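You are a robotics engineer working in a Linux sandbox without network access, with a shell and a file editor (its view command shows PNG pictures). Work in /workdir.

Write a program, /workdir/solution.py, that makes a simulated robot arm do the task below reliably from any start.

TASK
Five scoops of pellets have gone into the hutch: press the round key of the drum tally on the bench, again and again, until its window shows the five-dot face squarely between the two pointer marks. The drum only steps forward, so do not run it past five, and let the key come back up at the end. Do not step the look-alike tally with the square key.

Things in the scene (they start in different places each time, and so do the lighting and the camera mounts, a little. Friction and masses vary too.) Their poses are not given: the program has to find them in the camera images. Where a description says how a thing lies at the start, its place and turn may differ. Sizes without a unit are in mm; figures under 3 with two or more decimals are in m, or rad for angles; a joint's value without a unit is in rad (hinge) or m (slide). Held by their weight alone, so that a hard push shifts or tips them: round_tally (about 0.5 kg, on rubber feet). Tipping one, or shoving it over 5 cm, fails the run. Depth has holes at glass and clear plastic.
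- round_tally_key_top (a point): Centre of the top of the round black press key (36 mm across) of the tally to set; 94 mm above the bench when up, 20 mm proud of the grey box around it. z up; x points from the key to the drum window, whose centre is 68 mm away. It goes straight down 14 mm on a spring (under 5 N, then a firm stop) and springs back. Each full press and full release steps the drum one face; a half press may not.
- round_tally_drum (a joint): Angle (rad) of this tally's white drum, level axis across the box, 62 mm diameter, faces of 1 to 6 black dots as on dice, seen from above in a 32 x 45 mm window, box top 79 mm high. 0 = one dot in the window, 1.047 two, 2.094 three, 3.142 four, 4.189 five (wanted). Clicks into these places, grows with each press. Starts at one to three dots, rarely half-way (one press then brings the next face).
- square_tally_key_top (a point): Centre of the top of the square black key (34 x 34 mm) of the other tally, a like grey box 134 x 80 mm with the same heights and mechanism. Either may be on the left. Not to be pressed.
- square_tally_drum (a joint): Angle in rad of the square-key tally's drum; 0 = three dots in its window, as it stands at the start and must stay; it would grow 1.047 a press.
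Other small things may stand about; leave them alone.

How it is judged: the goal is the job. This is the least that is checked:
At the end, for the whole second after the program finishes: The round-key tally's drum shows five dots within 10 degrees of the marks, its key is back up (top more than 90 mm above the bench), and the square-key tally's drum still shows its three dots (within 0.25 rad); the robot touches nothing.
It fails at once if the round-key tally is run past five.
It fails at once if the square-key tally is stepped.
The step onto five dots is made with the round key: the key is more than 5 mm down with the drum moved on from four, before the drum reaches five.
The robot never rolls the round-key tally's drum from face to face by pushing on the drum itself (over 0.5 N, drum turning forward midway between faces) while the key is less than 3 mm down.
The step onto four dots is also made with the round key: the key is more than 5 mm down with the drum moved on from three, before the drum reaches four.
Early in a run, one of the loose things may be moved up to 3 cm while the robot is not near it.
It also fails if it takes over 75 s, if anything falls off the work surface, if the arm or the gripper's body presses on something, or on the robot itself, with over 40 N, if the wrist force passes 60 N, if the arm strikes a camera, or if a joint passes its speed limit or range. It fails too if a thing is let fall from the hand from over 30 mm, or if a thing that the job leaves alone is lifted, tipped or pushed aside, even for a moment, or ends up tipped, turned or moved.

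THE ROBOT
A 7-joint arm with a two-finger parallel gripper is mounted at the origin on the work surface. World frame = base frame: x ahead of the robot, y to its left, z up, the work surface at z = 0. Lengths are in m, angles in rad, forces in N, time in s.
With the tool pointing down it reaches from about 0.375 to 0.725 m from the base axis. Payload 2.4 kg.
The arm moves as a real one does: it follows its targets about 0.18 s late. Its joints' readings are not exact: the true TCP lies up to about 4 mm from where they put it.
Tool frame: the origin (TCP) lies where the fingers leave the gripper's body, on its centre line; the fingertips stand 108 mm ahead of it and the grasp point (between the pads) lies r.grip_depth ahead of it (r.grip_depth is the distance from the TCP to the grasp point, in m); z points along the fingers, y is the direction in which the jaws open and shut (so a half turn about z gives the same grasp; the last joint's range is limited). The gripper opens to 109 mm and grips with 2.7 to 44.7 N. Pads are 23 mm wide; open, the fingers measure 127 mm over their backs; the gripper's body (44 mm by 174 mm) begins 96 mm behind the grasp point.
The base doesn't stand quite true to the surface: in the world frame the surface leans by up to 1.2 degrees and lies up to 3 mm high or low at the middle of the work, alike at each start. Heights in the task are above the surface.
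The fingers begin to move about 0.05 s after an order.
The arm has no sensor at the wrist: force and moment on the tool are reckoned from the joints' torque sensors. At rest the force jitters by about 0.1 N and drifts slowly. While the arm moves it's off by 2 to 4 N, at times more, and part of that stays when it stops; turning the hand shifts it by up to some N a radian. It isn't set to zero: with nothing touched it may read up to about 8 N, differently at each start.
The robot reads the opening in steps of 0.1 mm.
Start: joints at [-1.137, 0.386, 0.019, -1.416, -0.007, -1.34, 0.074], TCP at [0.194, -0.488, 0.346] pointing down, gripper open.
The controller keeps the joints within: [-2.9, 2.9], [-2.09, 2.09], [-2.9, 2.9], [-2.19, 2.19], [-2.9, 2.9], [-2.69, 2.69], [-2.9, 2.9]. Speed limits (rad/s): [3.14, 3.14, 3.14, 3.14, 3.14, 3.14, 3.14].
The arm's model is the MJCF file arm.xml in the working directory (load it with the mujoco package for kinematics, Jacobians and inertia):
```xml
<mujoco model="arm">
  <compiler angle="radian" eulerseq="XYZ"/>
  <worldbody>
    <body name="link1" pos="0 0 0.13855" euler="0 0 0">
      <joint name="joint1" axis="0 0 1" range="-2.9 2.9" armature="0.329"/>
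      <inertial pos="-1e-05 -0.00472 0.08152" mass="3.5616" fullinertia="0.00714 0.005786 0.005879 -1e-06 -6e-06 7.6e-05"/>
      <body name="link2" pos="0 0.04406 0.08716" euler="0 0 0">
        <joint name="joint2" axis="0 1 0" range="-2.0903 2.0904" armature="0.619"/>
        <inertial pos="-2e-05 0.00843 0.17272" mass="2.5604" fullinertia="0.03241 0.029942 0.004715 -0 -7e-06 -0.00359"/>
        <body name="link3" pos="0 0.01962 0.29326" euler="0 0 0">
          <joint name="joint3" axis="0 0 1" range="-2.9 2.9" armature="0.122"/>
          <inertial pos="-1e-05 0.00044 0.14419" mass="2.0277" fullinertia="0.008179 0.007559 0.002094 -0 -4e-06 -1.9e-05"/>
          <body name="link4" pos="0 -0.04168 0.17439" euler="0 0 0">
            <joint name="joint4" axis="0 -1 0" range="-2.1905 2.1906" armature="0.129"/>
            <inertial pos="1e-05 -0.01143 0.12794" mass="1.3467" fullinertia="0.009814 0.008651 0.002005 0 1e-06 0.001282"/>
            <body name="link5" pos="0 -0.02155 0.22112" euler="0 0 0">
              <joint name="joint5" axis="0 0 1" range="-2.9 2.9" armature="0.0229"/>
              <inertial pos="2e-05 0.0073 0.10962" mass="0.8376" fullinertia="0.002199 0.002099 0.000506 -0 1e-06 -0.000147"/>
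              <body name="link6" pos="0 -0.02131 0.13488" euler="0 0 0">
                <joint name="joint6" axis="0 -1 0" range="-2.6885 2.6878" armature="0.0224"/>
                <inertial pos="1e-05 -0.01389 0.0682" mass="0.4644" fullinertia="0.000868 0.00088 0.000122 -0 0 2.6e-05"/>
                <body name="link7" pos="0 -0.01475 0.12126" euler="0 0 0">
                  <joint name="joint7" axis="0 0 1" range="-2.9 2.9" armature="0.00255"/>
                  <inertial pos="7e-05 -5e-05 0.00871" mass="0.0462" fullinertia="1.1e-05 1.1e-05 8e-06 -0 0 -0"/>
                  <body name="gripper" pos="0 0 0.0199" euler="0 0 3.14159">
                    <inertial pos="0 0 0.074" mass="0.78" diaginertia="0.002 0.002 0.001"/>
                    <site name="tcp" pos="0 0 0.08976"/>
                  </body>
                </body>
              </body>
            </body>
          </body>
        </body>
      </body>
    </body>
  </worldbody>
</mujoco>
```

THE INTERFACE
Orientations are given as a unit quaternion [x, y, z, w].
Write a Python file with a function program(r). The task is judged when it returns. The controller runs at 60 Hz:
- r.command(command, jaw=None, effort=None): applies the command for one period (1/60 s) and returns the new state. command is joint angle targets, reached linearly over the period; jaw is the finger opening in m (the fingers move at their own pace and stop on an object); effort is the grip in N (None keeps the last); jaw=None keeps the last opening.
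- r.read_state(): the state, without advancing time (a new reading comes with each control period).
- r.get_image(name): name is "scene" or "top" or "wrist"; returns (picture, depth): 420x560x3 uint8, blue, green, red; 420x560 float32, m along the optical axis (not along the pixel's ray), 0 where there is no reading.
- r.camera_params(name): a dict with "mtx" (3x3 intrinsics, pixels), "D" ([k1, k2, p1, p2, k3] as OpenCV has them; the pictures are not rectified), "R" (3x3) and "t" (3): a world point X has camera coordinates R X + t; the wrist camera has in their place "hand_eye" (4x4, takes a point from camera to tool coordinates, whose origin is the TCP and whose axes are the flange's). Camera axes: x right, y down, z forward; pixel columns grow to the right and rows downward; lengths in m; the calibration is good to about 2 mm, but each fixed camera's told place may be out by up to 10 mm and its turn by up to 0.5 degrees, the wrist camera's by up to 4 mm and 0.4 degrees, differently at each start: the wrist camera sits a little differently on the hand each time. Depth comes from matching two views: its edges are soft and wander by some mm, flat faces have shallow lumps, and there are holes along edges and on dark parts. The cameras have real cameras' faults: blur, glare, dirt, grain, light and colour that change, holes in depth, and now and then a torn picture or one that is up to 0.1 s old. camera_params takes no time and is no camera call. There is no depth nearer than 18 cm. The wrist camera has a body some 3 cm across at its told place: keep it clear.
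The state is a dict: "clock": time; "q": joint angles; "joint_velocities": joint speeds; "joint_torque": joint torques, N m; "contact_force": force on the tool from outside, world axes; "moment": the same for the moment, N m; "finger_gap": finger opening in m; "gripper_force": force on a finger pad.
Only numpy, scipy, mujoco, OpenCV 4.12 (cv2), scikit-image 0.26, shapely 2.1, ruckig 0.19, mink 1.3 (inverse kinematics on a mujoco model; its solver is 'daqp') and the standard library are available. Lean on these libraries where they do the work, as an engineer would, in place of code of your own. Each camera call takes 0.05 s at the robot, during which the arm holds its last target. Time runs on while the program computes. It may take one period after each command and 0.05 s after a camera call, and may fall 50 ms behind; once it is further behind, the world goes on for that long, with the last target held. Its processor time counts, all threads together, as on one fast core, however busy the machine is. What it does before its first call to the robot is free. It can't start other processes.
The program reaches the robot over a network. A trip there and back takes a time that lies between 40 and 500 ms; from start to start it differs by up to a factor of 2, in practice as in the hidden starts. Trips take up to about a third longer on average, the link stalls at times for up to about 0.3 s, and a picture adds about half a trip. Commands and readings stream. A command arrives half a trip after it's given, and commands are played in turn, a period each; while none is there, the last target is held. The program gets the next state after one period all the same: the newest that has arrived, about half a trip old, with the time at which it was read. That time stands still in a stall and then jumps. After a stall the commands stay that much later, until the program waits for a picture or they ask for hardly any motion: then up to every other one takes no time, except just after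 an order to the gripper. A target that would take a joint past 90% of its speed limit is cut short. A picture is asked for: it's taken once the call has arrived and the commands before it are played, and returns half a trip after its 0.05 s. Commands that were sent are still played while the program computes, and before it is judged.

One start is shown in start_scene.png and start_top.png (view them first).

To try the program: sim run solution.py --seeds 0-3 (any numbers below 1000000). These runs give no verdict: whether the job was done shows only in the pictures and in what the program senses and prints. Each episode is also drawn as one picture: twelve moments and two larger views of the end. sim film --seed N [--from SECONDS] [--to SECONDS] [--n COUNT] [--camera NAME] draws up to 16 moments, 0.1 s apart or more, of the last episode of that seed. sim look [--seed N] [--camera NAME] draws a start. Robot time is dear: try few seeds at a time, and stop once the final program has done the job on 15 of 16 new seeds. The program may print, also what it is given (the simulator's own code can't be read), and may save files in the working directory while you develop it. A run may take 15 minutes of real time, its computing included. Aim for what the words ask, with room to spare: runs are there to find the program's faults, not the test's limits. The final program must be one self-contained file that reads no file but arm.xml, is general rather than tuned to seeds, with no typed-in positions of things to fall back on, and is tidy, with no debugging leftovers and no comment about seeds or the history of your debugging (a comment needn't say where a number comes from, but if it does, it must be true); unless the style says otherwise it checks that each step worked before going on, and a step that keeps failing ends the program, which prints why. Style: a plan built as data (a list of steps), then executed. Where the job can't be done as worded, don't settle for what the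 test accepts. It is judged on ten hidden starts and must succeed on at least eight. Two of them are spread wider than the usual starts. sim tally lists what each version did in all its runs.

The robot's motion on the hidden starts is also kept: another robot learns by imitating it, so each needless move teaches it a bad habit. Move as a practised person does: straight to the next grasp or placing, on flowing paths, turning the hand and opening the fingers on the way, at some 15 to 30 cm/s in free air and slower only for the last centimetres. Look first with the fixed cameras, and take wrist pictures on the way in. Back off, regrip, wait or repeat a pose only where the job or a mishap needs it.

View /workdir/start_scene.png

View /workdir/start_top.png

```bash
cd /workdir; ls -la; sim --help; nproc; python -V
```

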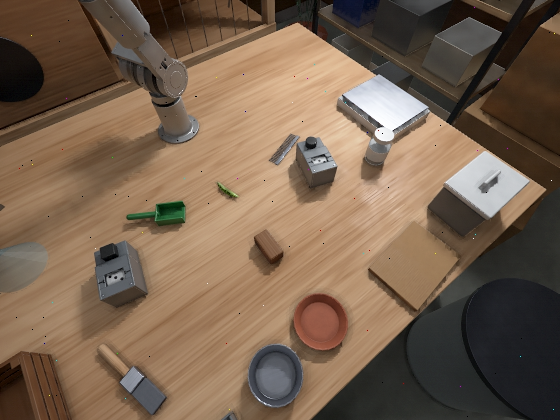

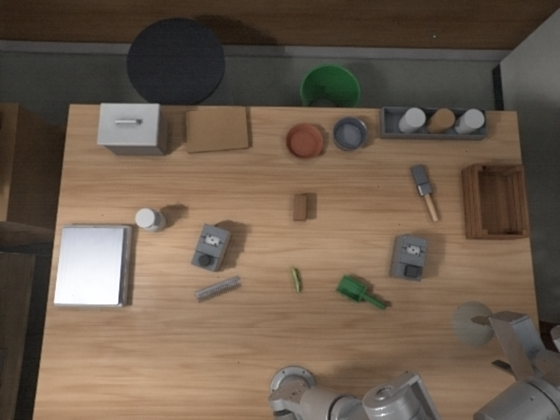

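```text
total 592
drwxr-xr-x  3 agent agent   4096 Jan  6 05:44 .
drwxr-xr-x 23 root  root    4096 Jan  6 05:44 ..
-rw-r--r--  1 agent agent   2414 Jan  1  1970 arm.xml
drwxr-xr-x  2 agent agent   4096 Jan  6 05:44 pics
-rw-r--r--  1 agent agent 334702 Jan  1  1970 start_scene.png
-rw-r--r--  1 agent agent 250127 Jan  1  1970 start_top.png
usage: sim [-h] {run,look,film,tally} ...

positional arguments:
  {run,look,film,tally}

options:
  -h, --help            show this help message and exit
4
Python 3.13.15
```

```bash
cd /workdir; for c in run look film tally; do sim $c --help; done; ls pics; cat arm.xml | head -5; sim tally
```

```text
usage: sim run [-h] [--seeds SEEDS] [--film] program

positional arguments:
  program

options:
  -h, --help     show this help message and exit
  --seeds SEEDS
  --film
usage: sim look [-h] [--seed SEED] [--camera CAMERA]

options:
  -h, --help       show this help message and exit
  --seed SEED
  --camera CAMERA
usage: sim film [-h] [--seed SEED] [--from START] [--to STOP] [--n N]
                [--camera CAMERA]

options:
  -h, --help       show this help message and exit
  --seed SEED
  --from START
  --to STOP
  --n N
  --camera CAMERA
usage: sim tally [-h] [program]

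positional arguments:
  program

options:
  -h, --help  show this help message and exit
<mujoco model="arm">
  <compiler angle="radian" eulerseq="XYZ"/>
  <worldbody>
    <body name="link1" pos="0 0 0.13855" euler="0 0 0">
      <joint name="joint1" axis="0 0 1" range="-2.9 2.9" armature="0.329"/>
no runs yet
```

```bash
cd /workdir; mkdir -p data; cat > grab.py <<'E'
import pickle, numpy as np, time, os
def program(r):
    d={'s':r.read_state(),'gd':r.grip_depth}
    for n in ('top','scene','wrist'):
        d[n]=r.get_image(n); d[n+'_p']=r.camera_params(n); print(n,r.read_state()['clock'])
    print(d['s'],d['gd'],d['top_p'],d['scene_p'],d['wrist_p'])
    pickle.dump(d,open('data/g_%d.pkl'%(time.time_ns()),'wb'))
E
time sim run grab.py --seeds 0-2; ls data pics; sim look --seed 3 --camera top;  sim look --seed 3 --camera wrist
```

```text
seed 0: ran (3.09 s)
  peaks (forces smoothed over 0.04 s; joint_speed as a share of its limit): {'wrist_N': 0.09, 'joint_speed': 0.0}
  printed:
    top 0.3917
    scene 1.025
    wrist 1.5917
    {'clock': 0.0, 'q': array([-1.13933464,  0.38823409,  0.02207432, -1.41636953, -0.00461221,
           -1.33912824,  0.07568323]), 'joint_velocities': array([-0.0035812 , -0.00113514, -0.00249709,  0.00053711,  0.00081169,
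            0.00466634,  0.00049294]), 'joint_torque': array([ -1.03958481, -20.71777201,  -2.01262627,  11.83665934,
            -1.02200735,   0.30648386,   0.11503627]), 'contact_force': array([ 1.54263217,  1.76463579, -2.87919657]), 'moment': array([ 0.2859188 , -0.12672132,  0.07452498]), 'gripper_force': 0.0, 'finger_gap': 0.108875} 0.0961 {'mtx': array([[370.055,   0.   , 279.5  ],
           [  0.   , 370.055, 209.5  ],
           [  0.   ,   0.   ,   1.   ]]), 'D': array([-0.05,  0.06,  0.  ,  0.  ,  0.  ]), 'R': array([[ 0.00811316, -0.99996418,  0.00241237],
           [-0.98819955, -0.00838668, -0.15294218],
           [ 0.15295693, -0.00114306, -0.98823219]]), 't': array([0.0400542 , 0.55059877, 1.17455444])} {'mtx': array([[290.61666667,   0.        , 279.5       ],
           [  0.        , 290.61666667, 209.5       ],
           [  0.        ,   0.        ,   1.        ]]), 'D': array([0.0016, 0.    , 0.    , 0.    , 0.    ]), 'R': array([[ 0.6200609 ,  0.78455106, -0.0020305 ],
           [ 0.65804261, -0.52148219, -0.54317239],
           [-0.42720534,  0.3354638 , -0.83961874]]), 't': array([-0.35977648, -0.27468101,  1.07106161])} {'mtx': array([[338.93125,   0.     , 288.03125],
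           [  0.     , 338.4675 , 212.69375],
           [  0.     ,   0.     ,   1.     ]]), 'D': array([-0.05678,  0.06827, -0.00022,  0.00083, -0.02181]), 'hand_eye': array([[-2.05738584e-04, -9.65116053e-01, -2.61822387e-01,
             7.90997752e-02],
           [ 9.99999856e-01, -3.28511890e-04,  4.25149072e-04,
             1.58709130e-02],
           [-4.96329962e-04, -2.61822261e-01,  9.65115981e-01,
            -6.98657544e-02],
           [ 0.00000000e+00,  0.00000000e+00,  0.00000000e+00,
             1.00000000e+00]])}
seed 1: ran (3.05 s)
  peaks (forces smoothed over 0.04 s; joint_speed as a share of its limit): {'wrist_N': 0.09, 'joint_speed': 0.0}
  printed:
    top 0.375
    scene 0.9833
    wrist 1.5917
    {'clock': 0.0, 'q': array([-1.13930173,  0.38826425,  0.02202843, -1.41640229, -0.00460291,
           -1.33904119,  0.07561818]), 'joint_velocities': array([-3.12023580e-03,  3.55423626e-05,  3.51706482e-03,  3.26414163e-03,
            1.20738011e-03,  2.27358003e-03,  1.39604969e-03]), 'joint_torque': array([ 6.92300309e-01, -2.00434696e+01, -6.81999731e-01,  1.02243520e+01,
           -2.19369128e-01, -3.28572631e-01,  1.23377338e-02]), 'contact_force': array([-0.06883026, -2.53807858, -0.76553011]), 'moment': array([ 0.00159302,  0.00172442, -0.02355268]), 'gripper_force': 0.0, 'finger_gap': 0.108875} 0.0961 {'mtx': array([[370.055,   0.   , 279.5  ],
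           [  0.   , 370.055, 209.5  ],
           [  0.   ,   0.   ,   1.   ]]), 'D': array([-0.05,  0.06,  0.  ,  0.  ,  0.  ]), 'R': array([[ 0.01453369, -0.99955033,  0.02622812],
           [-0.98727601, -0.01849945, -0.15793622],
           [ 0.15835041, -0.023599  , -0.98710092]]), 't': array([0.03081782, 0.54829818, 1.1526322 ])} {'mtx': array([[290.61666667,   0.        , 279.5       ],
           [  0.        , 290.61666667, 209.5       ],
           [  0.        ,   0.        ,   1.        ]]), 'D': array([0.0016, 0.    , 0.    , 0.    , 0.    ]), 'R': array([[ 0.64983175,  0.75994809, -0.01405693],
           [ 0.65706661, -0.57096219, -0.49220488],
           [-0.38207614,  0.31061402, -0.87036587]]), 't': array([-0.38933148, -0.30276542,  1.03464845])} {'mtx': array([[338.93125,   0.     , 288.03125],
           [  0.     , 338.4675 , 212.69375],
           [  0.     ,   0.     ,   1.     ]]), 'D': array([-0.05678,  0.06827, -0.00022,  0.00083, -0.02181]), 'hand_eye': array([[-2.05738584e-04, -9.65116053e-01, -2.61822387e-01,
             7.90997272e-02],
           [ 9.99999856e-01, -3.28511890e-04,  4.25149072e-04,
             1.58714252e-02],
           [-4.96329962e-04, -2.61822261e-01,  9.65115981e-01,
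            -6.98660680e-02],
           [ 0.00000000e+00,  0.00000000e+00,  0.00000000e+00,
             1.00000000e+00]])}
seed 2: ran (2.98 s)
  peaks (forces smoothed over 0.04 s; joint_speed as a share of its limit): {'wrist_N': 0.09, 'joint_speed': 0.0}
  printed:
    top 0.3917
    scene 0.95
    wrist 1.5083
    {'clock': 0.0, 'q': array([-1.13925744,  0.38826538,  0.02204959, -1.4163726 , -0.00463872,
           -1.33901479,  0.07564011]), 'joint_velocities': array([ 0.00153612,  0.00129326,  0.00200267, -0.001761  ,  0.00081824,
            0.00066514,  0.00042163]), 'joint_torque': array([ 2.30250083e-01, -2.06273016e+01, -1.10981136e+00,  1.12903101e+01,
           -6.57840364e-01, -7.70025149e-02,  2.00716428e-02]), 'contact_force': array([-0.12606976, -0.26354634, -2.69859996]), 'moment': array([ 0.06907263, -0.20002055,  0.01481398]), 'gripper_force': 0.0, 'finger_gap': 0.108875} 0.0961 {'mtx': array([[370.055,   0.   , 279.5  ],
           [  0.   , 370.055, 209.5  ],
           [  0.   ,   0.   ,   1.   ]]), 'D': array([-0.05,  0.06,  0.  ,  0.  ,  0.  ]), 'R': array([[ 0.00146638, -0.99956624, -0.02941383],
           [-0.98804687,  0.00308583, -0.1541229 ],
           [ 0.15414682,  0.02928825, -0.98761377]]), 't': array([0.07320573, 0.54477957, 1.15755032])} {'mtx': array([[290.61666667,   0.        , 279.5       ],
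           [  0.        , 290.61666667, 209.5       ],
           [  0.        ,   0.        ,   1.        ]]), 'D': array([0.0016, 0.    , 0.    , 0.    , 0.    ]), 'R': array([[ 0.6518702 ,  0.7583179 ,  0.00438249],
           [ 0.64749562, -0.55357762, -0.52373775],
           [-0.39473366,  0.34424668, -0.85186828]]), 't': array([-0.401245  , -0.25711364,  1.0247911 ])} {'mtx': array([[338.93125,   0.     , 288.03125],
           [  0.     , 338.4675 , 212.69375],
           [  0.     ,   0.     ,   1.     ]]), 'D': array([-0.05678,  0.06827, -0.00022,  0.00083, -0.02181]), 'hand_eye': array([[-2.05738584e-04, -9.65116053e-01, -2.61822387e-01,
             7.91002689e-02],
           [ 9.99999856e-01, -3.28511890e-04,  4.25149072e-04,
             1.58647172e-02],
           [-4.96329962e-04, -2.61822261e-01,  9.65115981e-01,
            -6.98629429e-02],
           [ 0.00000000e+00,  0.00000000e+00,  0.00000000e+00,
             1.00000000e+00]])}
3 run
data:
g_1799214318511054062.pkl
g_1799214318539974614.pkl
g_1799214319158572677.pkl

pics:
picture: /workdir/pics/look_1.png
picture: /workdir/pics/look_2.png

real	0m7.917s
user	0m0.022s
sys	0m0.008s
```

```bash
cd /workdir; cat > v.py <<'E'
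import pickle,glob,cv2,numpy as np
rows=[]
for f in sorted(glob.glob('data/g_*')):
    d=pickle.load(open(f,'rb'))
    im,dp=d['top'];p=d['top_p']
    v,u=np.mgrid[:420,:560]
    n=cv2.undistortPoints(np.stack([u,v],-1).reshape(-1,1,2).astype(float),p['mtx'],p['D']).reshape(420,560,2)
    X=(np.dstack([n*dp[...,None],dp])-p['t'])@p['R']
    z=cv2.applyColorMap(np.clip((X[...,2]+.02)/.14*255,0,255).astype('u1'),cv2.COLORMAP_TURBO); z[dp==0]=0
    rows.append(cv2.resize(np.hstack([im[130:350,60:520],z[130:350,60:520]]),None,fx=2,fy=2,interpolation=cv2.INTER_CUBIC))
cv2.imwrite('o.png',np.vstack(rows))
E
python v.py; ls -R . | head -30
```

View /workdir/o.png

View /workdir/pics/look_2.png

```text
.:
arm.xml
data
grab.py
o.png
pics
start_scene.png
start_top.png
v.py

./data:
g_1799214318511054062.pkl
g_1799214318539974614.pkl
g_1799214319158572677.pkl

./pics:
look_1.png
look_2.png
```

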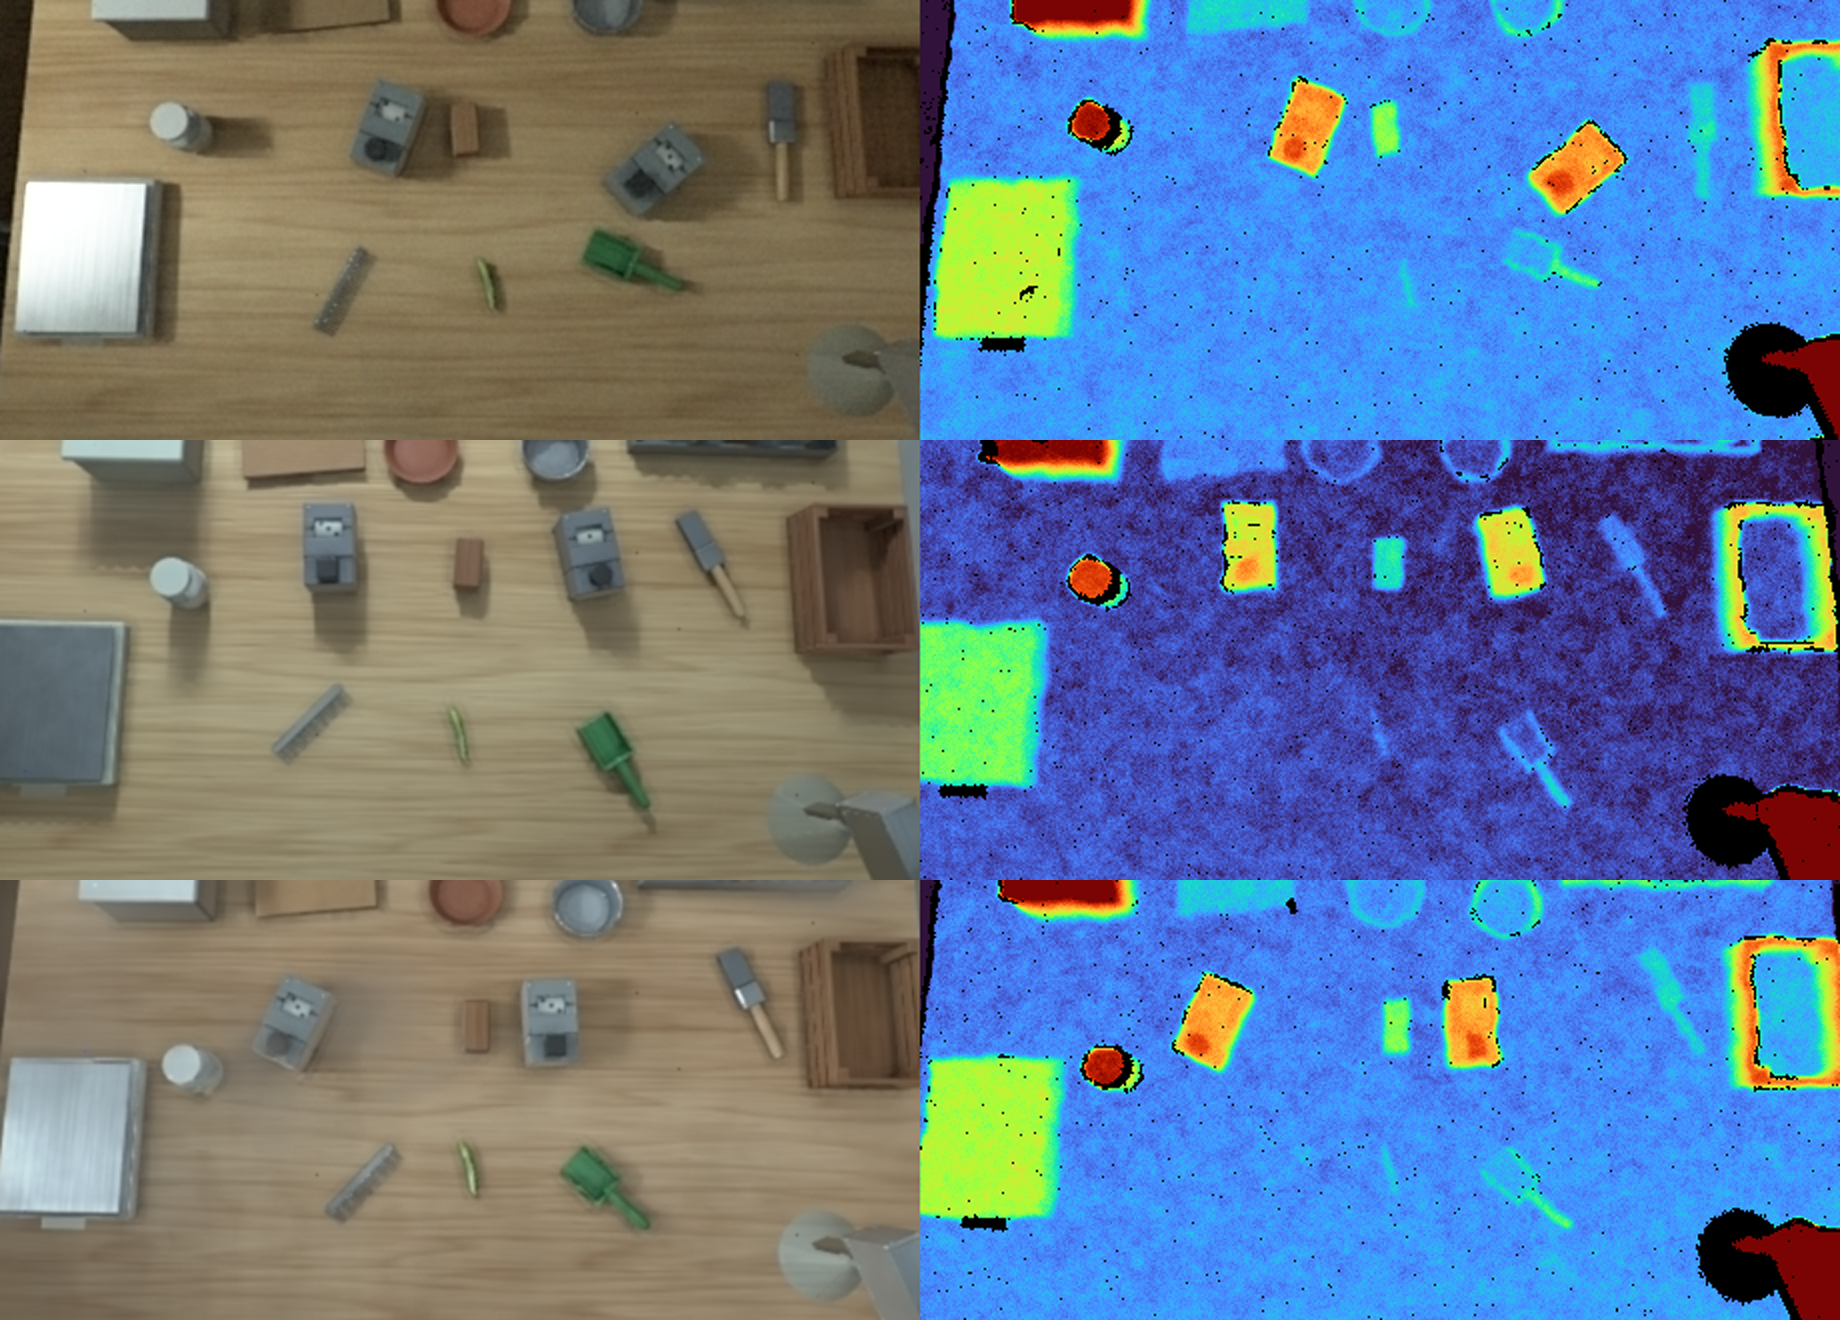

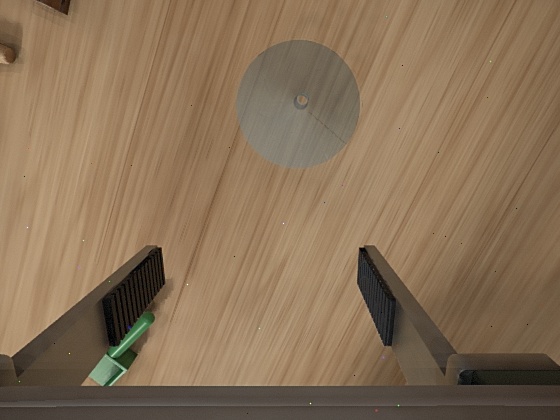

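```bash
cd /workdir; cat > lib0.py <<'E'
import numpy as np, cv2, mujoco, mink
from scipy.spatial.transform import Rotation as Rot
def cloud(dp,p,R,t):
    v,u=np.mgrid[:420,:560]
    n=cv2.undistortPoints(np.stack([u,v],-1).reshape(-1,1,2).astype('f4'),p['mtx'],p['D']).reshape(420,560,2)
    return (np.dstack([n*dp[...,None],dp])-t)@R
def find(im,dp,p):
    X=cloud(dp,p,p['R'],p['t'])
    m=(dp>0)&(abs(X[...,0]-.5)<.25)&(abs(X[...,1])<.5)&(abs(X[...,2])<.05)
    P=X[m][::7];A=np.c_[P[:,:2],np.ones(len(P))];c=np.array([0,0,np.median(P[:,2])])
    for tol in(.02,.01,.006):
        k=abs(A@c-P[:,2])<tol;c=np.linalg.lstsq(A[k],P[k,2],rcond=None)[0]
    h=X[...,2]-X[...,:2]@c[:2]-c[2]
    m=((dp>0)&(h>.055)&(h<.11)).astype('u1')
    n,l=cv2.connectedComponents(m);out=[]
    for i in range(1,n):
        k=l==i
        if k.sum()<200: continue
        (cx,cy),(a,b),an=cv2.minAreaRect(X[k][:,:2].astype('f4'))
        an=np.radians(an)+(np.pi/2 if a<b else 0);a,b=max(a,b),min(a,b)
        if abs(a-.134)<.02 and abs(b-.08)<.02:
            e=np.array([np.cos(an),np.sin(an)]);s=(X[k][:,:2]-[cx,cy])@e
            top=h[k]>np.percentile(h[k],92)
            if s[top].mean()>0:e=-e
            out.append((np.array([cx,cy]),np.arctan2(e[1],e[0]),c@[cx,cy,1],a,b))
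    return out,c
def ortho(im,p,R,t,c,yaw,z,res=.0005,W=.09):
    g=np.arange(-W,W,res);a,b=np.meshgrid(-g,-g,indexing='ij')
    X=np.dstack([c[0]+a*np.cos(yaw)-b*np.sin(yaw),c[1]+a*np.sin(yaw)+b*np.cos(yaw),a*0+z])
    uv=cv2.projectPoints(X.reshape(-1,3),cv2.Rodrigues(R)[0],t,p['mtx'],p['D'])[0].reshape(len(g),len(g),2).astype('f4')
    return cv2.remap(im,uv,None,cv2.INTER_CUBIC)
E
cat > v.py <<'E'
import pickle,glob
from lib0 import *
rows=[]
for f in sorted(glob.glob('data/g_*')):
    d=pickle.load(open(f,'rb'))
    o,c=find(*d['top'],d['top_p']);print(o,c)
    rows.append(np.hstack([ortho(d[n][0],d[n+'_p'],d[n+'_p']['R'],d[n+'_p']['t'],t[0],t[1],t[2]+.094) for t in o for n in('top','scene')]))
cv2.imwrite('o.png',np.vstack(rows))
m=mujoco.MjModel.from_xml_path('arm.xml');D=mujoco.MjData(m);D.qpos[:]=d['s']['q'];mujoco.mj_forward(m,D);print(D.site_xpos,D.site_xmat.reshape(3,3))
E
python v.py
```

View /workdir/o.png

```text
[(array([0.59617645, 0.15732938]), np.float64(-0.35979213116332354), np.float64(0.004627511845748821), 0.13746847212314606, 0.08398070931434631), (array([ 0.52810633, -0.2728205 ]), np.float64(-0.8599683383953487), np.float64(0.005300155943378543), 0.1375303715467453, 0.08290150761604309)] [-0.00680128 -0.00048746  0.00875897]
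[(array([0.63234234, 0.22085188]), np.float64(0.04525417261971337), np.float64(-0.011778056118984498), 0.13982079923152924, 0.08018463850021362), (array([ 0.63262278, -0.20692942]), np.float64(0.2218398707097578), np.float64(-0.013841064029067924), 0.13853611052036285, 0.08754217624664307)] [-0.00981422  0.00481614 -0.00663576]
[(array([0.57694983, 0.2851854 ]), np.float64(-0.37476349070536774), np.float64(0.0024510421590312782), 0.1346990466117859, 0.08832964301109314), (array([ 0.57878441, -0.13742563]), np.float64(0.07896131983889872), np.float64(0.0033953813959731183), 0.14029063284397125, 0.08432235568761826)] [-0.01290404 -0.00229055  0.01054926]
[[ 0.19501793 -0.4880075   0.34452472]] [[ 0.36840104 -0.92966338  0.00258279]
 [-0.92966404 -0.36839149  0.00353401]
 [-0.00233396 -0.00370306 -0.99999042]]
```

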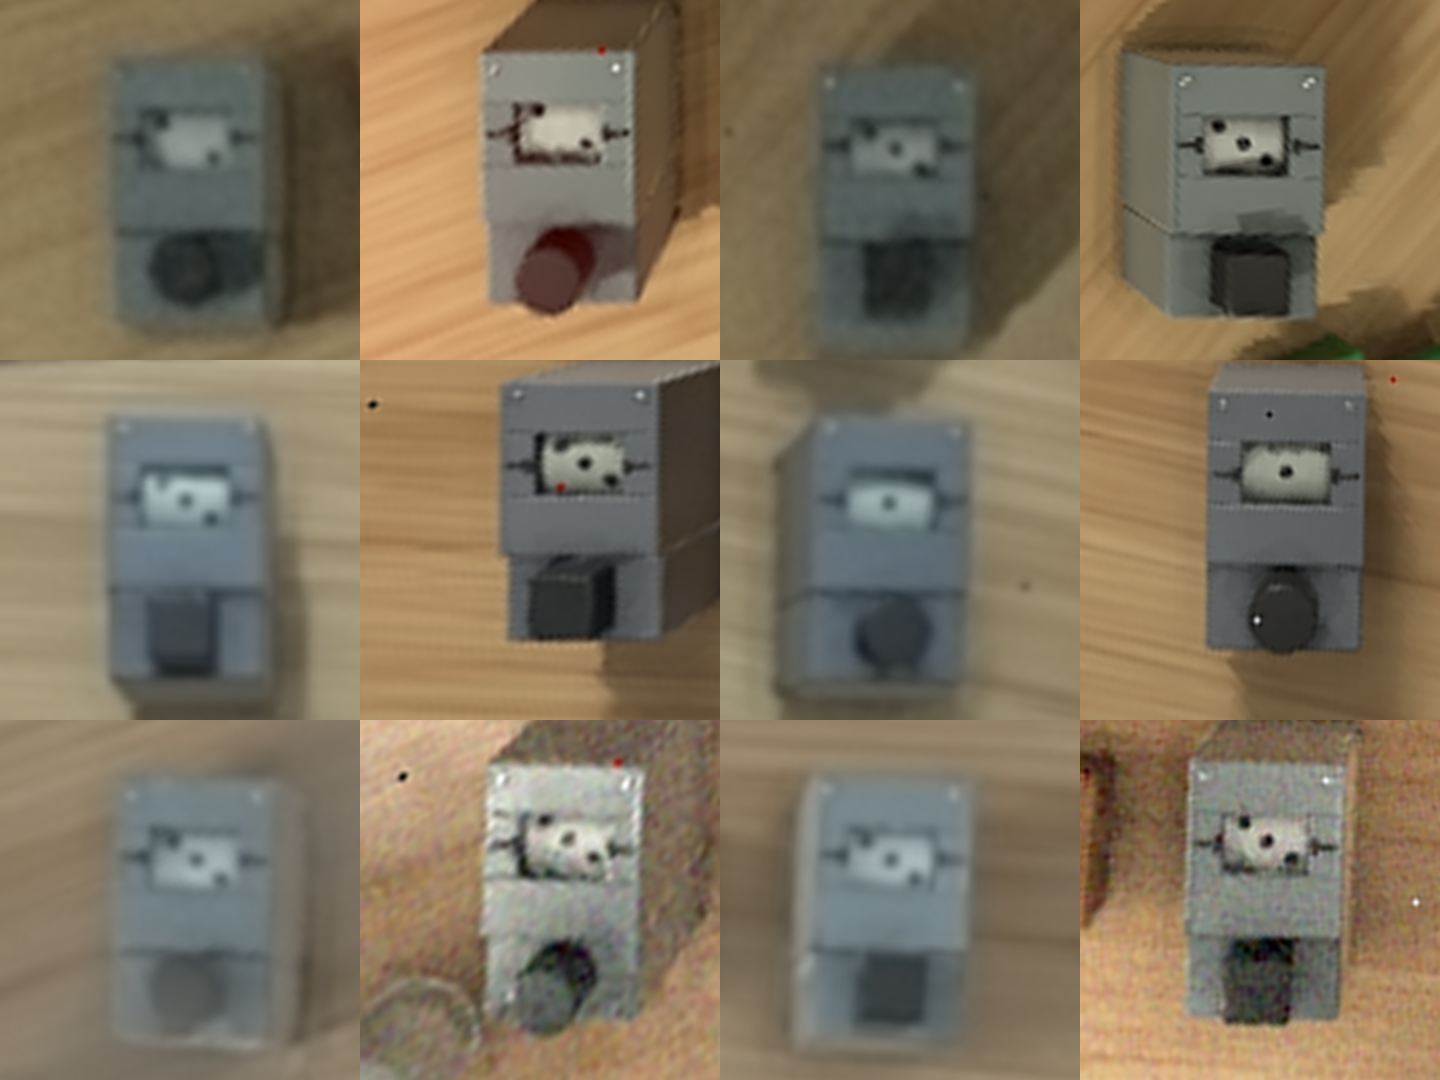

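```bash
cd /workdir; cat > exp.py <<'E'
exec(open('lib0.py').read())
import pickle,time
M=mujoco.MjModel.from_xml_path('arm.xml');cfg=mink.Configuration(M);D=mujoco.MjData(M)
task=mink.FrameTask('tcp','site',1.,1.);post=mink.PostureTask(M,[0,0,.01,0,.01,0,0]);post.set_target(np.zeros(7))
def fk(q):
    D.qpos[:]=q;mujoco.mj_kinematics(M,D);return D.site_xpos[0].copy(),D.site_xmat[0].reshape(3,3).copy()
def ik(p,yaw,q,n=3):
    c,s=np.cos(yaw),np.sin(yaw);R=np.array([[c,s,0],[s,-c,0],[0,0,-1.]])
    cfg.update(q);task.set_target(mink.SE3.from_rotation_and_translation(mink.SO3.from_matrix(R),p+[0,0,.108]))
    for i in range(n): cfg.integrate_inplace(mink.solve_ik(cfg,[task,post],1.,'daqp',1e-4,limits=[]),1.)
    return cfg.q.copy()
def program(r):
    s=r.read_state();q=s['q'];L=[];I=[]
    im,dp=r.get_image('top');p=r.camera_params('top');o,c=find(im,dp,p)
    cen,yaw,z0=max(o,key=lambda t:t[0][1])[:3]
    key=np.r_[cen-.045*np.array([np.cos(yaw),np.sin(yaw)]),.094]
    def cmd(q,z):
        s=r.command(q,jaw=0.,effort=20);L.append((z,q,s))
        return s
    def pic():
        a=r.get_image('wrist');s=cmd(q,np.nan);I.append((a,s,q))
    g=q.copy();g[0]=np.arctan2(key[1],key[0]);q1=ik(key+[0,0,.06],yaw,g,30);print(q1,key,yaw)
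    for t in np.linspace(0,1,220): cmd(q+(q1-q)*(3*t*t-2*t**3),np.nan)
    q=q1;pic();pic()
    def go(z0,z1,T):
        nonlocal q
        for t in np.linspace(0,1,int(T*60)):
            z=z0+(z1-z0)*t;q=ik(key+[0,0,z],yaw,q,2);cmd(q,z)
    go(.06,.012,1);pic();go(.012,.012,.5);f0=L[-1][2]['contact_force'][2]
    z=.012
    while z>-.03:
        z-=.005/60;q=ik(key+[0,0,z],yaw,q,2);s=cmd(q,z)
        if s['contact_force'][2]-f0>12:break
    go(z,z,1);pic();go(z,.012,2);pic();pic()
    go(.012,z,.6);go(z,z,.4);go(z,.012,.5);pic();pic()
    go(.012,z,.6);go(z,z,.4);go(z,.012,.5);pic();go(.012,.06,.6);pic();pic()
    pickle.dump(dict(L=L,I=I,p=r.camera_params('wrist'),key=key,yaw=yaw),open('data/exp.pkl','wb'))
E
sim run exp.py --seeds 0; cat > v.py <<'E'
import pickle
from lib0 import *
d=pickle.load(open('data/exp.pkl','rb'))
I=[i[0][0] for i in d['I']]
dp=[cv2.applyColorMap(np.clip((i[0][1]-.17)/.12*255,0,255).astype('u1'),cv2.COLORMAP_TURBO) for i in d['I']]
cv2.imwrite('o.png',np.vstack([np.hstack(x) for x in ([I[0],I[1],dp[1]],[I[2],dp[2],I[3]],[I[4],I[6],I[8]],[I[9],I[10],dp[10]])]))
m=mujoco.MjModel.from_xml_path('arm.xml');D=mujoco.MjData(m)
for z,q,s in d['L'][200::8]:
    D.qpos[:]=s['q'];mujoco.mj_kinematics(m,D)
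    print('%.2f cmd %.1f'%(s['clock'],z*1e3),((D.site_xpos[0]-d['key']-[0,0,.108])*1e3).round(1),s['contact_force'].round(1),s['finger_gap'])
E
python v.py
```

View /workdir/o.png

```text
seed 0: ran (28.62 s, 0.14 s of it while the program computed)
  peaks (forces smoothed over 0.04 s; joint_speed as a share of its limit): {'wrist_N': 22.94, 'joint_speed': 0.23}
  printed:
    [ 5.71358968e-01  6.28587259e-01 -7.91150711e-09 -1.25945003e+00
      4.85985195e-09 -1.25355536e+00  9.46125104e-01] [0.53507309 0.30165776 0.094     ] -0.37476349070536774
seed 0 drawn, picture: /workdir/pics/film_4_0.png
1 run
3.78 cmd nan [  49.7 -161.4   75.2] [-4.5  0.5 -3. ] 0.0005
3.95 cmd nan [  39.8 -111.5   70.7] [-5.3  0.3 -3.3] 0.0005
4.03 cmd nan [ 34.5 -91.6  68.9] [-4.6  1.4 -3.4] 0.0005
5.48 cmd 58.4 [ 0.  -0.2 60. ] [-6.1 -0.3 -3.4] 0.0005
5.61 cmd 51.9 [ 0.1 -0.1 60. ] [-6.1 -0.3 -3.3] 0.0005
5.75 cmd 45.4 [ 0.1 -0.1 60. ] [-6.2 -0.4 -3.5] 0.0005
5.88 cmd 38.8 [ 0.  -0.1 60. ] [-6.2 -0.5 -3.4] 0.0005
6.01 cmd 32.3 [ 1.1  0.5 58.9] [-6.   0.5 -3.2] 0.0005
6.14 cmd 25.8 [ 0.7  0.4 53.7] [-5.4  0.7 -3. ] 0.0005
6.24 cmd 19.3 [ 0.4  0.1 49.1] [-5.6  0.1 -3.5] 0.0005
6.41 cmd 12.8 [ 0.2  0.  41.8] [-5.4  0.2 -2.5] 0.0005
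7.23 cmd 12.0 [ 0.1 -0.1 12.2] [-6.1  1.  -2.8] 0.0005
7.34 cmd 12.0 [ 0.1 -0.1 12.2] [-6.1  0.7 -3. ] 0.0005
7.48 cmd 12.0 [ 0.  -0.  12.1] [-5.8  0.7 -3. ] 0.0005
7.58 cmd 12.0 [-0.  0. 12.] [-5.6  0.9 -2.9] 0.0005
7.78 cmd 11.3 [ 0.  0. 12.] [-5.5  1.1 -3. ] 0.0005
7.89 cmd 10.7 [-0.   0.1 12. ] [-5.4  1.  -3. ] 0.0005
8.03 cmd 10.0 [-0.  0. 12.] [-5.6  0.9 -3. ] 0.0005
8.16 cmd 9.3 [ 0.   0.  11.9] [-5.4  1.  -2.9] 0.0005
8.30 cmd 8.7 [-0.   0.  11.4] [-5.8  0.7 -2.5] 0.0005
8.43 cmd 8.0 [-0.   0.  10.7] [-6.2  0.4 -2.2] 0.0005
8.56 cmd 7.3 [-0.   0.  10.2] [-5.8  0.9 -2.2] 0.0005
8.68 cmd 6.7 [-0.   0.   9.6] [-6.1  0.5 -2.6] 0.0005
8.84 cmd 6.0 [-0.   0.   8.8] [-5.8  0.7 -2.4] 0.0005
8.96 cmd 5.3 [-0.   0.   8.3] [-5.9  0.4 -2.4] 0.0005
9.06 cmd 4.7 [-0.   0.   7.8] [-6.5  0.2 -2.6] 0.0005
9.22 cmd 4.0 [-0.   0.1  7.1] [-6.3 -0.  -2.2] 0.0005
9.35 cmd 3.3 [-0.   0.   6.4] [-5.7  0.3 -2.2] 0.0005
9.45 cmd 2.7 [-0.   0.   5.9] [-6.2  0.3 -2.5] 0.0005
9.64 cmd 2.0 [-0.   0.1  4.9] [-5.9 -0.3 -2.5] 0.0005
9.77 cmd 1.3 [-0.   0.   4.3] [-6.3 -0.5 -2.4] 0.0005
9.89 cmd 0.7 [-0.   0.   3.7] [-6.1 -0.8 -2. ] 0.0005
10.03 cmd 0.0 [-0.   0.1  3. ] [-6.3 -0.8 -2.4] 0.0005
10.17 cmd -0.7 [-0.  -0.   2.3] [-5.7 -0.  -1.9] 0.0005
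10.31 cmd -1.3 [-0.   0.   1.6] [-5.5 -0.6 -2.1] 0.0005
10.43 cmd -2.0 [-0.  0.  1.] [-5.5 -0.1 -2. ] 0.0005
10.57 cmd -2.7 [0.  0.1 0.3] [-5.8  0.1 -2.2] 0.0005
10.70 cmd -3.3 [-0.   0.1 -0.3] [-5.3  0.3 -2. ] 0.0005
10.82 cmd -4.0 [ 0.  0. -1.] [-5.8  0.2 -1.7] 0.0005
10.90 cmd -4.7 [-0.   0.  -1.4] [-5.7  0.6 -1.7] 0.0005
11.11 cmd -5.3 [-0.   0.  -2.4] [-6.1  0.3 -2.7] 0.0005
11.22 cmd -6.0 [-0.   0.1 -3. ] [-6.3  0.4 -3.3] 0.0005
11.36 cmd -6.7 [-0.   0.1 -3.7] [-6.8  0.4 -3.2] 0.0005
11.48 cmd -7.3 [-0.   0.1 -4.3] [-6.5  0.4 -3.5] 0.0005
11.64 cmd -8.0 [-0.   0.  -4.9] [-6.8  0.5 -2.1] 0.0005
11.78 cmd -8.7 [-0.   0.  -5.6] [-6.   0.5 -2.2] 0.0005
11.88 cmd -9.3 [-0.   0.  -6.1] [-5.8  0.3 -2.5] 0.0005
12.03 cmd -10.0 [-0.   0.  -6.8] [-5.7  0.1 -1.9] 0.0005
12.17 cmd -10.7 [-0.1  0.1 -7.4] [-6.2  0.2 -0.7] 0.0005
12.27 cmd -11.3 [-0.1  0.  -8. ] [-6.8  0.4 -1. ] 0.0005
12.44 cmd -12.0 [-0.   0.  -9.1] [-6.7  1.  -0.9] 0.0005
12.53 cmd -12.7 [-0.   0.  -9.5] [-6.2  0.7 -1. ] 0.0005
12.70 cmd -13.3 [ -0.    0.  -10.5] [-6.   0.9 -1.1] 0.0005
12.79 cmd -14.0 [ -0.1   0.  -10.9] [-5.7  1.2 -1.2] 0.0005
12.95 cmd -14.7 [ -0.    0.  -11.7] [-5.8  0.3 -1.1] 0.0005
13.10 cmd -15.3 [ -0.1   0.  -12.4] [-5.4  0.6 -1.2] 0.0005
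13.23 cmd -16.0 [ -0.    0.  -13.1] [-5.7  0.2 -1.2] 0.0005
13.33 cmd -16.7 [ -0.1   0.  -13.6] [-6.6 -0.1 -1.3] 0.0005
13.50 cmd -17.3 [ -0.    0.  -14.4] [-7.1  0.4 -1. ] 0.0005
13.63 cmd -18.0 [ -0.   0. -15.] [-6.9 -0.3 -1.2] 0.0005
13.77 cmd -18.7 [ -0.1  -0.  -15.7] [-6.5 -0.1 -1.4] 0.0005
13.89 cmd -19.3 [ -0.   -0.  -16.3] [-6.7  0.6 -0.9] 0.0005
14.02 cmd -20.0 [ -0.1   0.  -16.9] [-7.   0.5 -0.9] 0.0005
14.17 cmd -20.7 [ -0.    0.  -17.7] [-7.2  0.6 -0.6] 0.0005
14.29 cmd -21.3 [ -0.1   0.  -18.3] [-7.4  0.5 -0.8] 0.0005
14.43 cmd -22.0 [ -0.1   0.  -18.6] [-7.9 -0.2  1.6] 0.0005
14.55 cmd -22.7 [ -0.1   0.  -18.8] [-8.9 -0.2  4.4] 0.0005
14.66 cmd -23.3 [ -0.1   0.1 -18.9] [-9.4 -0.3  5.9] 0.0005
14.84 cmd -24.0 [ -0.1   0.1 -19. ] [-10.3  -0.6   9.1] 0.0005
14.95 cmd -24.1 [ -0.1   0.1 -19.1] [-10.8  -0.6  10.8] 0.0005
15.11 cmd -24.1 [ -0.1   0.1 -19.1] [-11.6  -0.8  13.7] 0.0005
15.18 cmd -24.1 [ -0.1   0.1 -19.2] [-12.2  -1.   15.1] 0.0005
15.38 cmd -24.1 [ -0.1   0.2 -19.3] [-13.1  -1.3  18.2] 0.0005
15.49 cmd -24.1 [ -0.1   0.1 -19.4] [-13.5  -1.4  18.8] 0.0005
15.63 cmd -24.1 [ -0.1   0.2 -19.4] [-13.4  -1.4  19. ] 0.0005
15.76 cmd -24.1 [ -0.1   0.1 -19.4] [-13.3  -1.4  19.2] 0.0005
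16.52 cmd -23.8 [ -0.1   0.1 -19.4] [-13.6  -1.3  19.1] 0.0005
16.68 cmd -21.4 [ -0.1   0.1 -19.4] [-13.5  -1.4  19.1] 0.0005
16.76 cmd -18.9 [ -0.1   0.1 -19.4] [-13.6  -1.3  19. ] 0.0005
16.95 cmd -16.5 [ -0.1   0.1 -19.4] [-13.5  -1.4  19.1] 0.0005
17.04 cmd -14.1 [ -0.1   0.1 -19.4] [-13.7  -1.5  19.2] 0.0005
17.21 cmd -11.7 [ -0.1   0.1 -19.3] [-11.1  -0.2  15.9] 0.0005
17.34 cmd -9.2 [ -0.1   0.  -19. ] [-8.9 -0.1  9.6] 0.0005
17.45 cmd -6.8 [ -0.    0.  -18.9] [-7.6 -0.2  5.2] 0.0005
17.60 cmd -4.4 [ -0.    0.  -18.6] [-6.6 -0.6 -2.2] 0.0005
17.74 cmd -1.9 [  0.    0.1 -15.6] [-6.9  1.1 -2.4] 0.0005
17.88 cmd 0.5 [ -0.   0. -12.] [-5.8  1.4 -4.1] 0.0005
17.98 cmd 2.9 [-0.2 -0.1 -9.5] [-5.4  0.5 -2.7] 0.0005
18.12 cmd 5.3 [-0.2 -0.1 -6.3] [-4.9  1.  -2.9] 0.0005
18.27 cmd 7.8 [-0.3 -0.1 -3.6] [-5.8  0.3 -4.5] 0.0005
18.38 cmd 10.2 [-0.8 -0.4 -1.6] [-6.  -0.3 -4. ] 0.0005
19.76 cmd nan [-0.  0. 12.] [-5.1  0.7 -4.4] 0.0005
19.90 cmd 4.8 [-0.  0. 12.] [-5.3  0.7 -4.2] 0.0005
20.07 cmd -3.5 [-0.  0. 12.] [-5.2  0.7 -4.1] 0.0005
20.21 cmd -11.7 [-0.  0. 12.] [-5.1  0.8 -4.2] 0.0005
20.34 cmd -20.0 [ 0.7  0.5 12. ] [-5.5 -0.  -3.4] 0.0005
20.48 cmd -24.1 [1.  0.6 7.4] [-4.1  0.5 -3. ] 0.0005
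20.60 cmd -24.1 [ 0.4  0.3 -1.3] [-5.3  0.9 -2.5] 0.0005
20.74 cmd -24.1 [ 0.3  0.3 -9.7] [-6.5  0.6  1. ] 0.0005
20.87 cmd -20.4 [  0.3   0.3 -18. ] [-5.9  0.3 -1. ] 0.0005
20.98 cmd -10.4 [  0.3   0.4 -19.2] [-10.5   0.2  13.7] 0.0005
21.12 cmd -0.4 [  0.3   0.4 -19.4] [-12.   -0.2  17.8] 0.0005
21.27 cmd 9.5 [  0.3   0.4 -19.4] [-12.1  -0.1  18.6] 0.0005
22.63 cmd 8.9 [-0.1  0.  12. ] [-6.1  0.8 -4. ] 0.0005
22.79 cmd 0.7 [-0. -0. 12.] [-6.   0.8 -4.1] 0.0005
22.91 cmd -7.6 [-0.1  0.  12. ] [-6.1  1.  -4. ] 0.0005
23.05 cmd -15.8 [-0.  0. 12.] [-6.4  0.6 -3.7] 0.0005
23.18 cmd -24.1 [ 1.3  0.9 10.9] [-6.6  1.  -3.7] 0.0005
23.32 cmd -24.1 [0.6 0.4 3.3] [-5.1  0.9 -2.9] 0.0005
23.42 cmd -24.1 [ 0.3  0.3 -3.4] [-5.5  0.7 -2.6] 0.0005
23.59 cmd -24.1 [  0.3   0.2 -14.1] [-5.  -0.5 -1.2] 0.0005
23.73 cmd -15.4 [  0.3   0.4 -19.1] [-9.7 -0.1 13.1] 0.0005
23.80 cmd -5.4 [  0.3   0.4 -19.3] [-11.1  -0.4  16.6] 0.0005
23.98 cmd 4.5 [  0.3   0.4 -19.4] [-12.1  -0.7  18.4] 0.0005
24.89 cmd 12.0 [-0.1 -0.2 10.9] [-6.4  0.6 -4.3] 0.0005
25.00 cmd 23.0 [-0.1 -0.1 11.6] [-6.   0.3 -4.2] 0.0005
25.18 cmd 33.9 [-0.1 -0.1 11.9] [-6.   0.3 -4.5] 0.0005
25.31 cmd 44.9 [-0.  -0.1 11.9] [-6.   0.3 -4.3] 0.0005
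25.43 cmd 55.9 [-0.1 -0.1 13.7] [-5.3  0.3 -4.3] 0.0005
```

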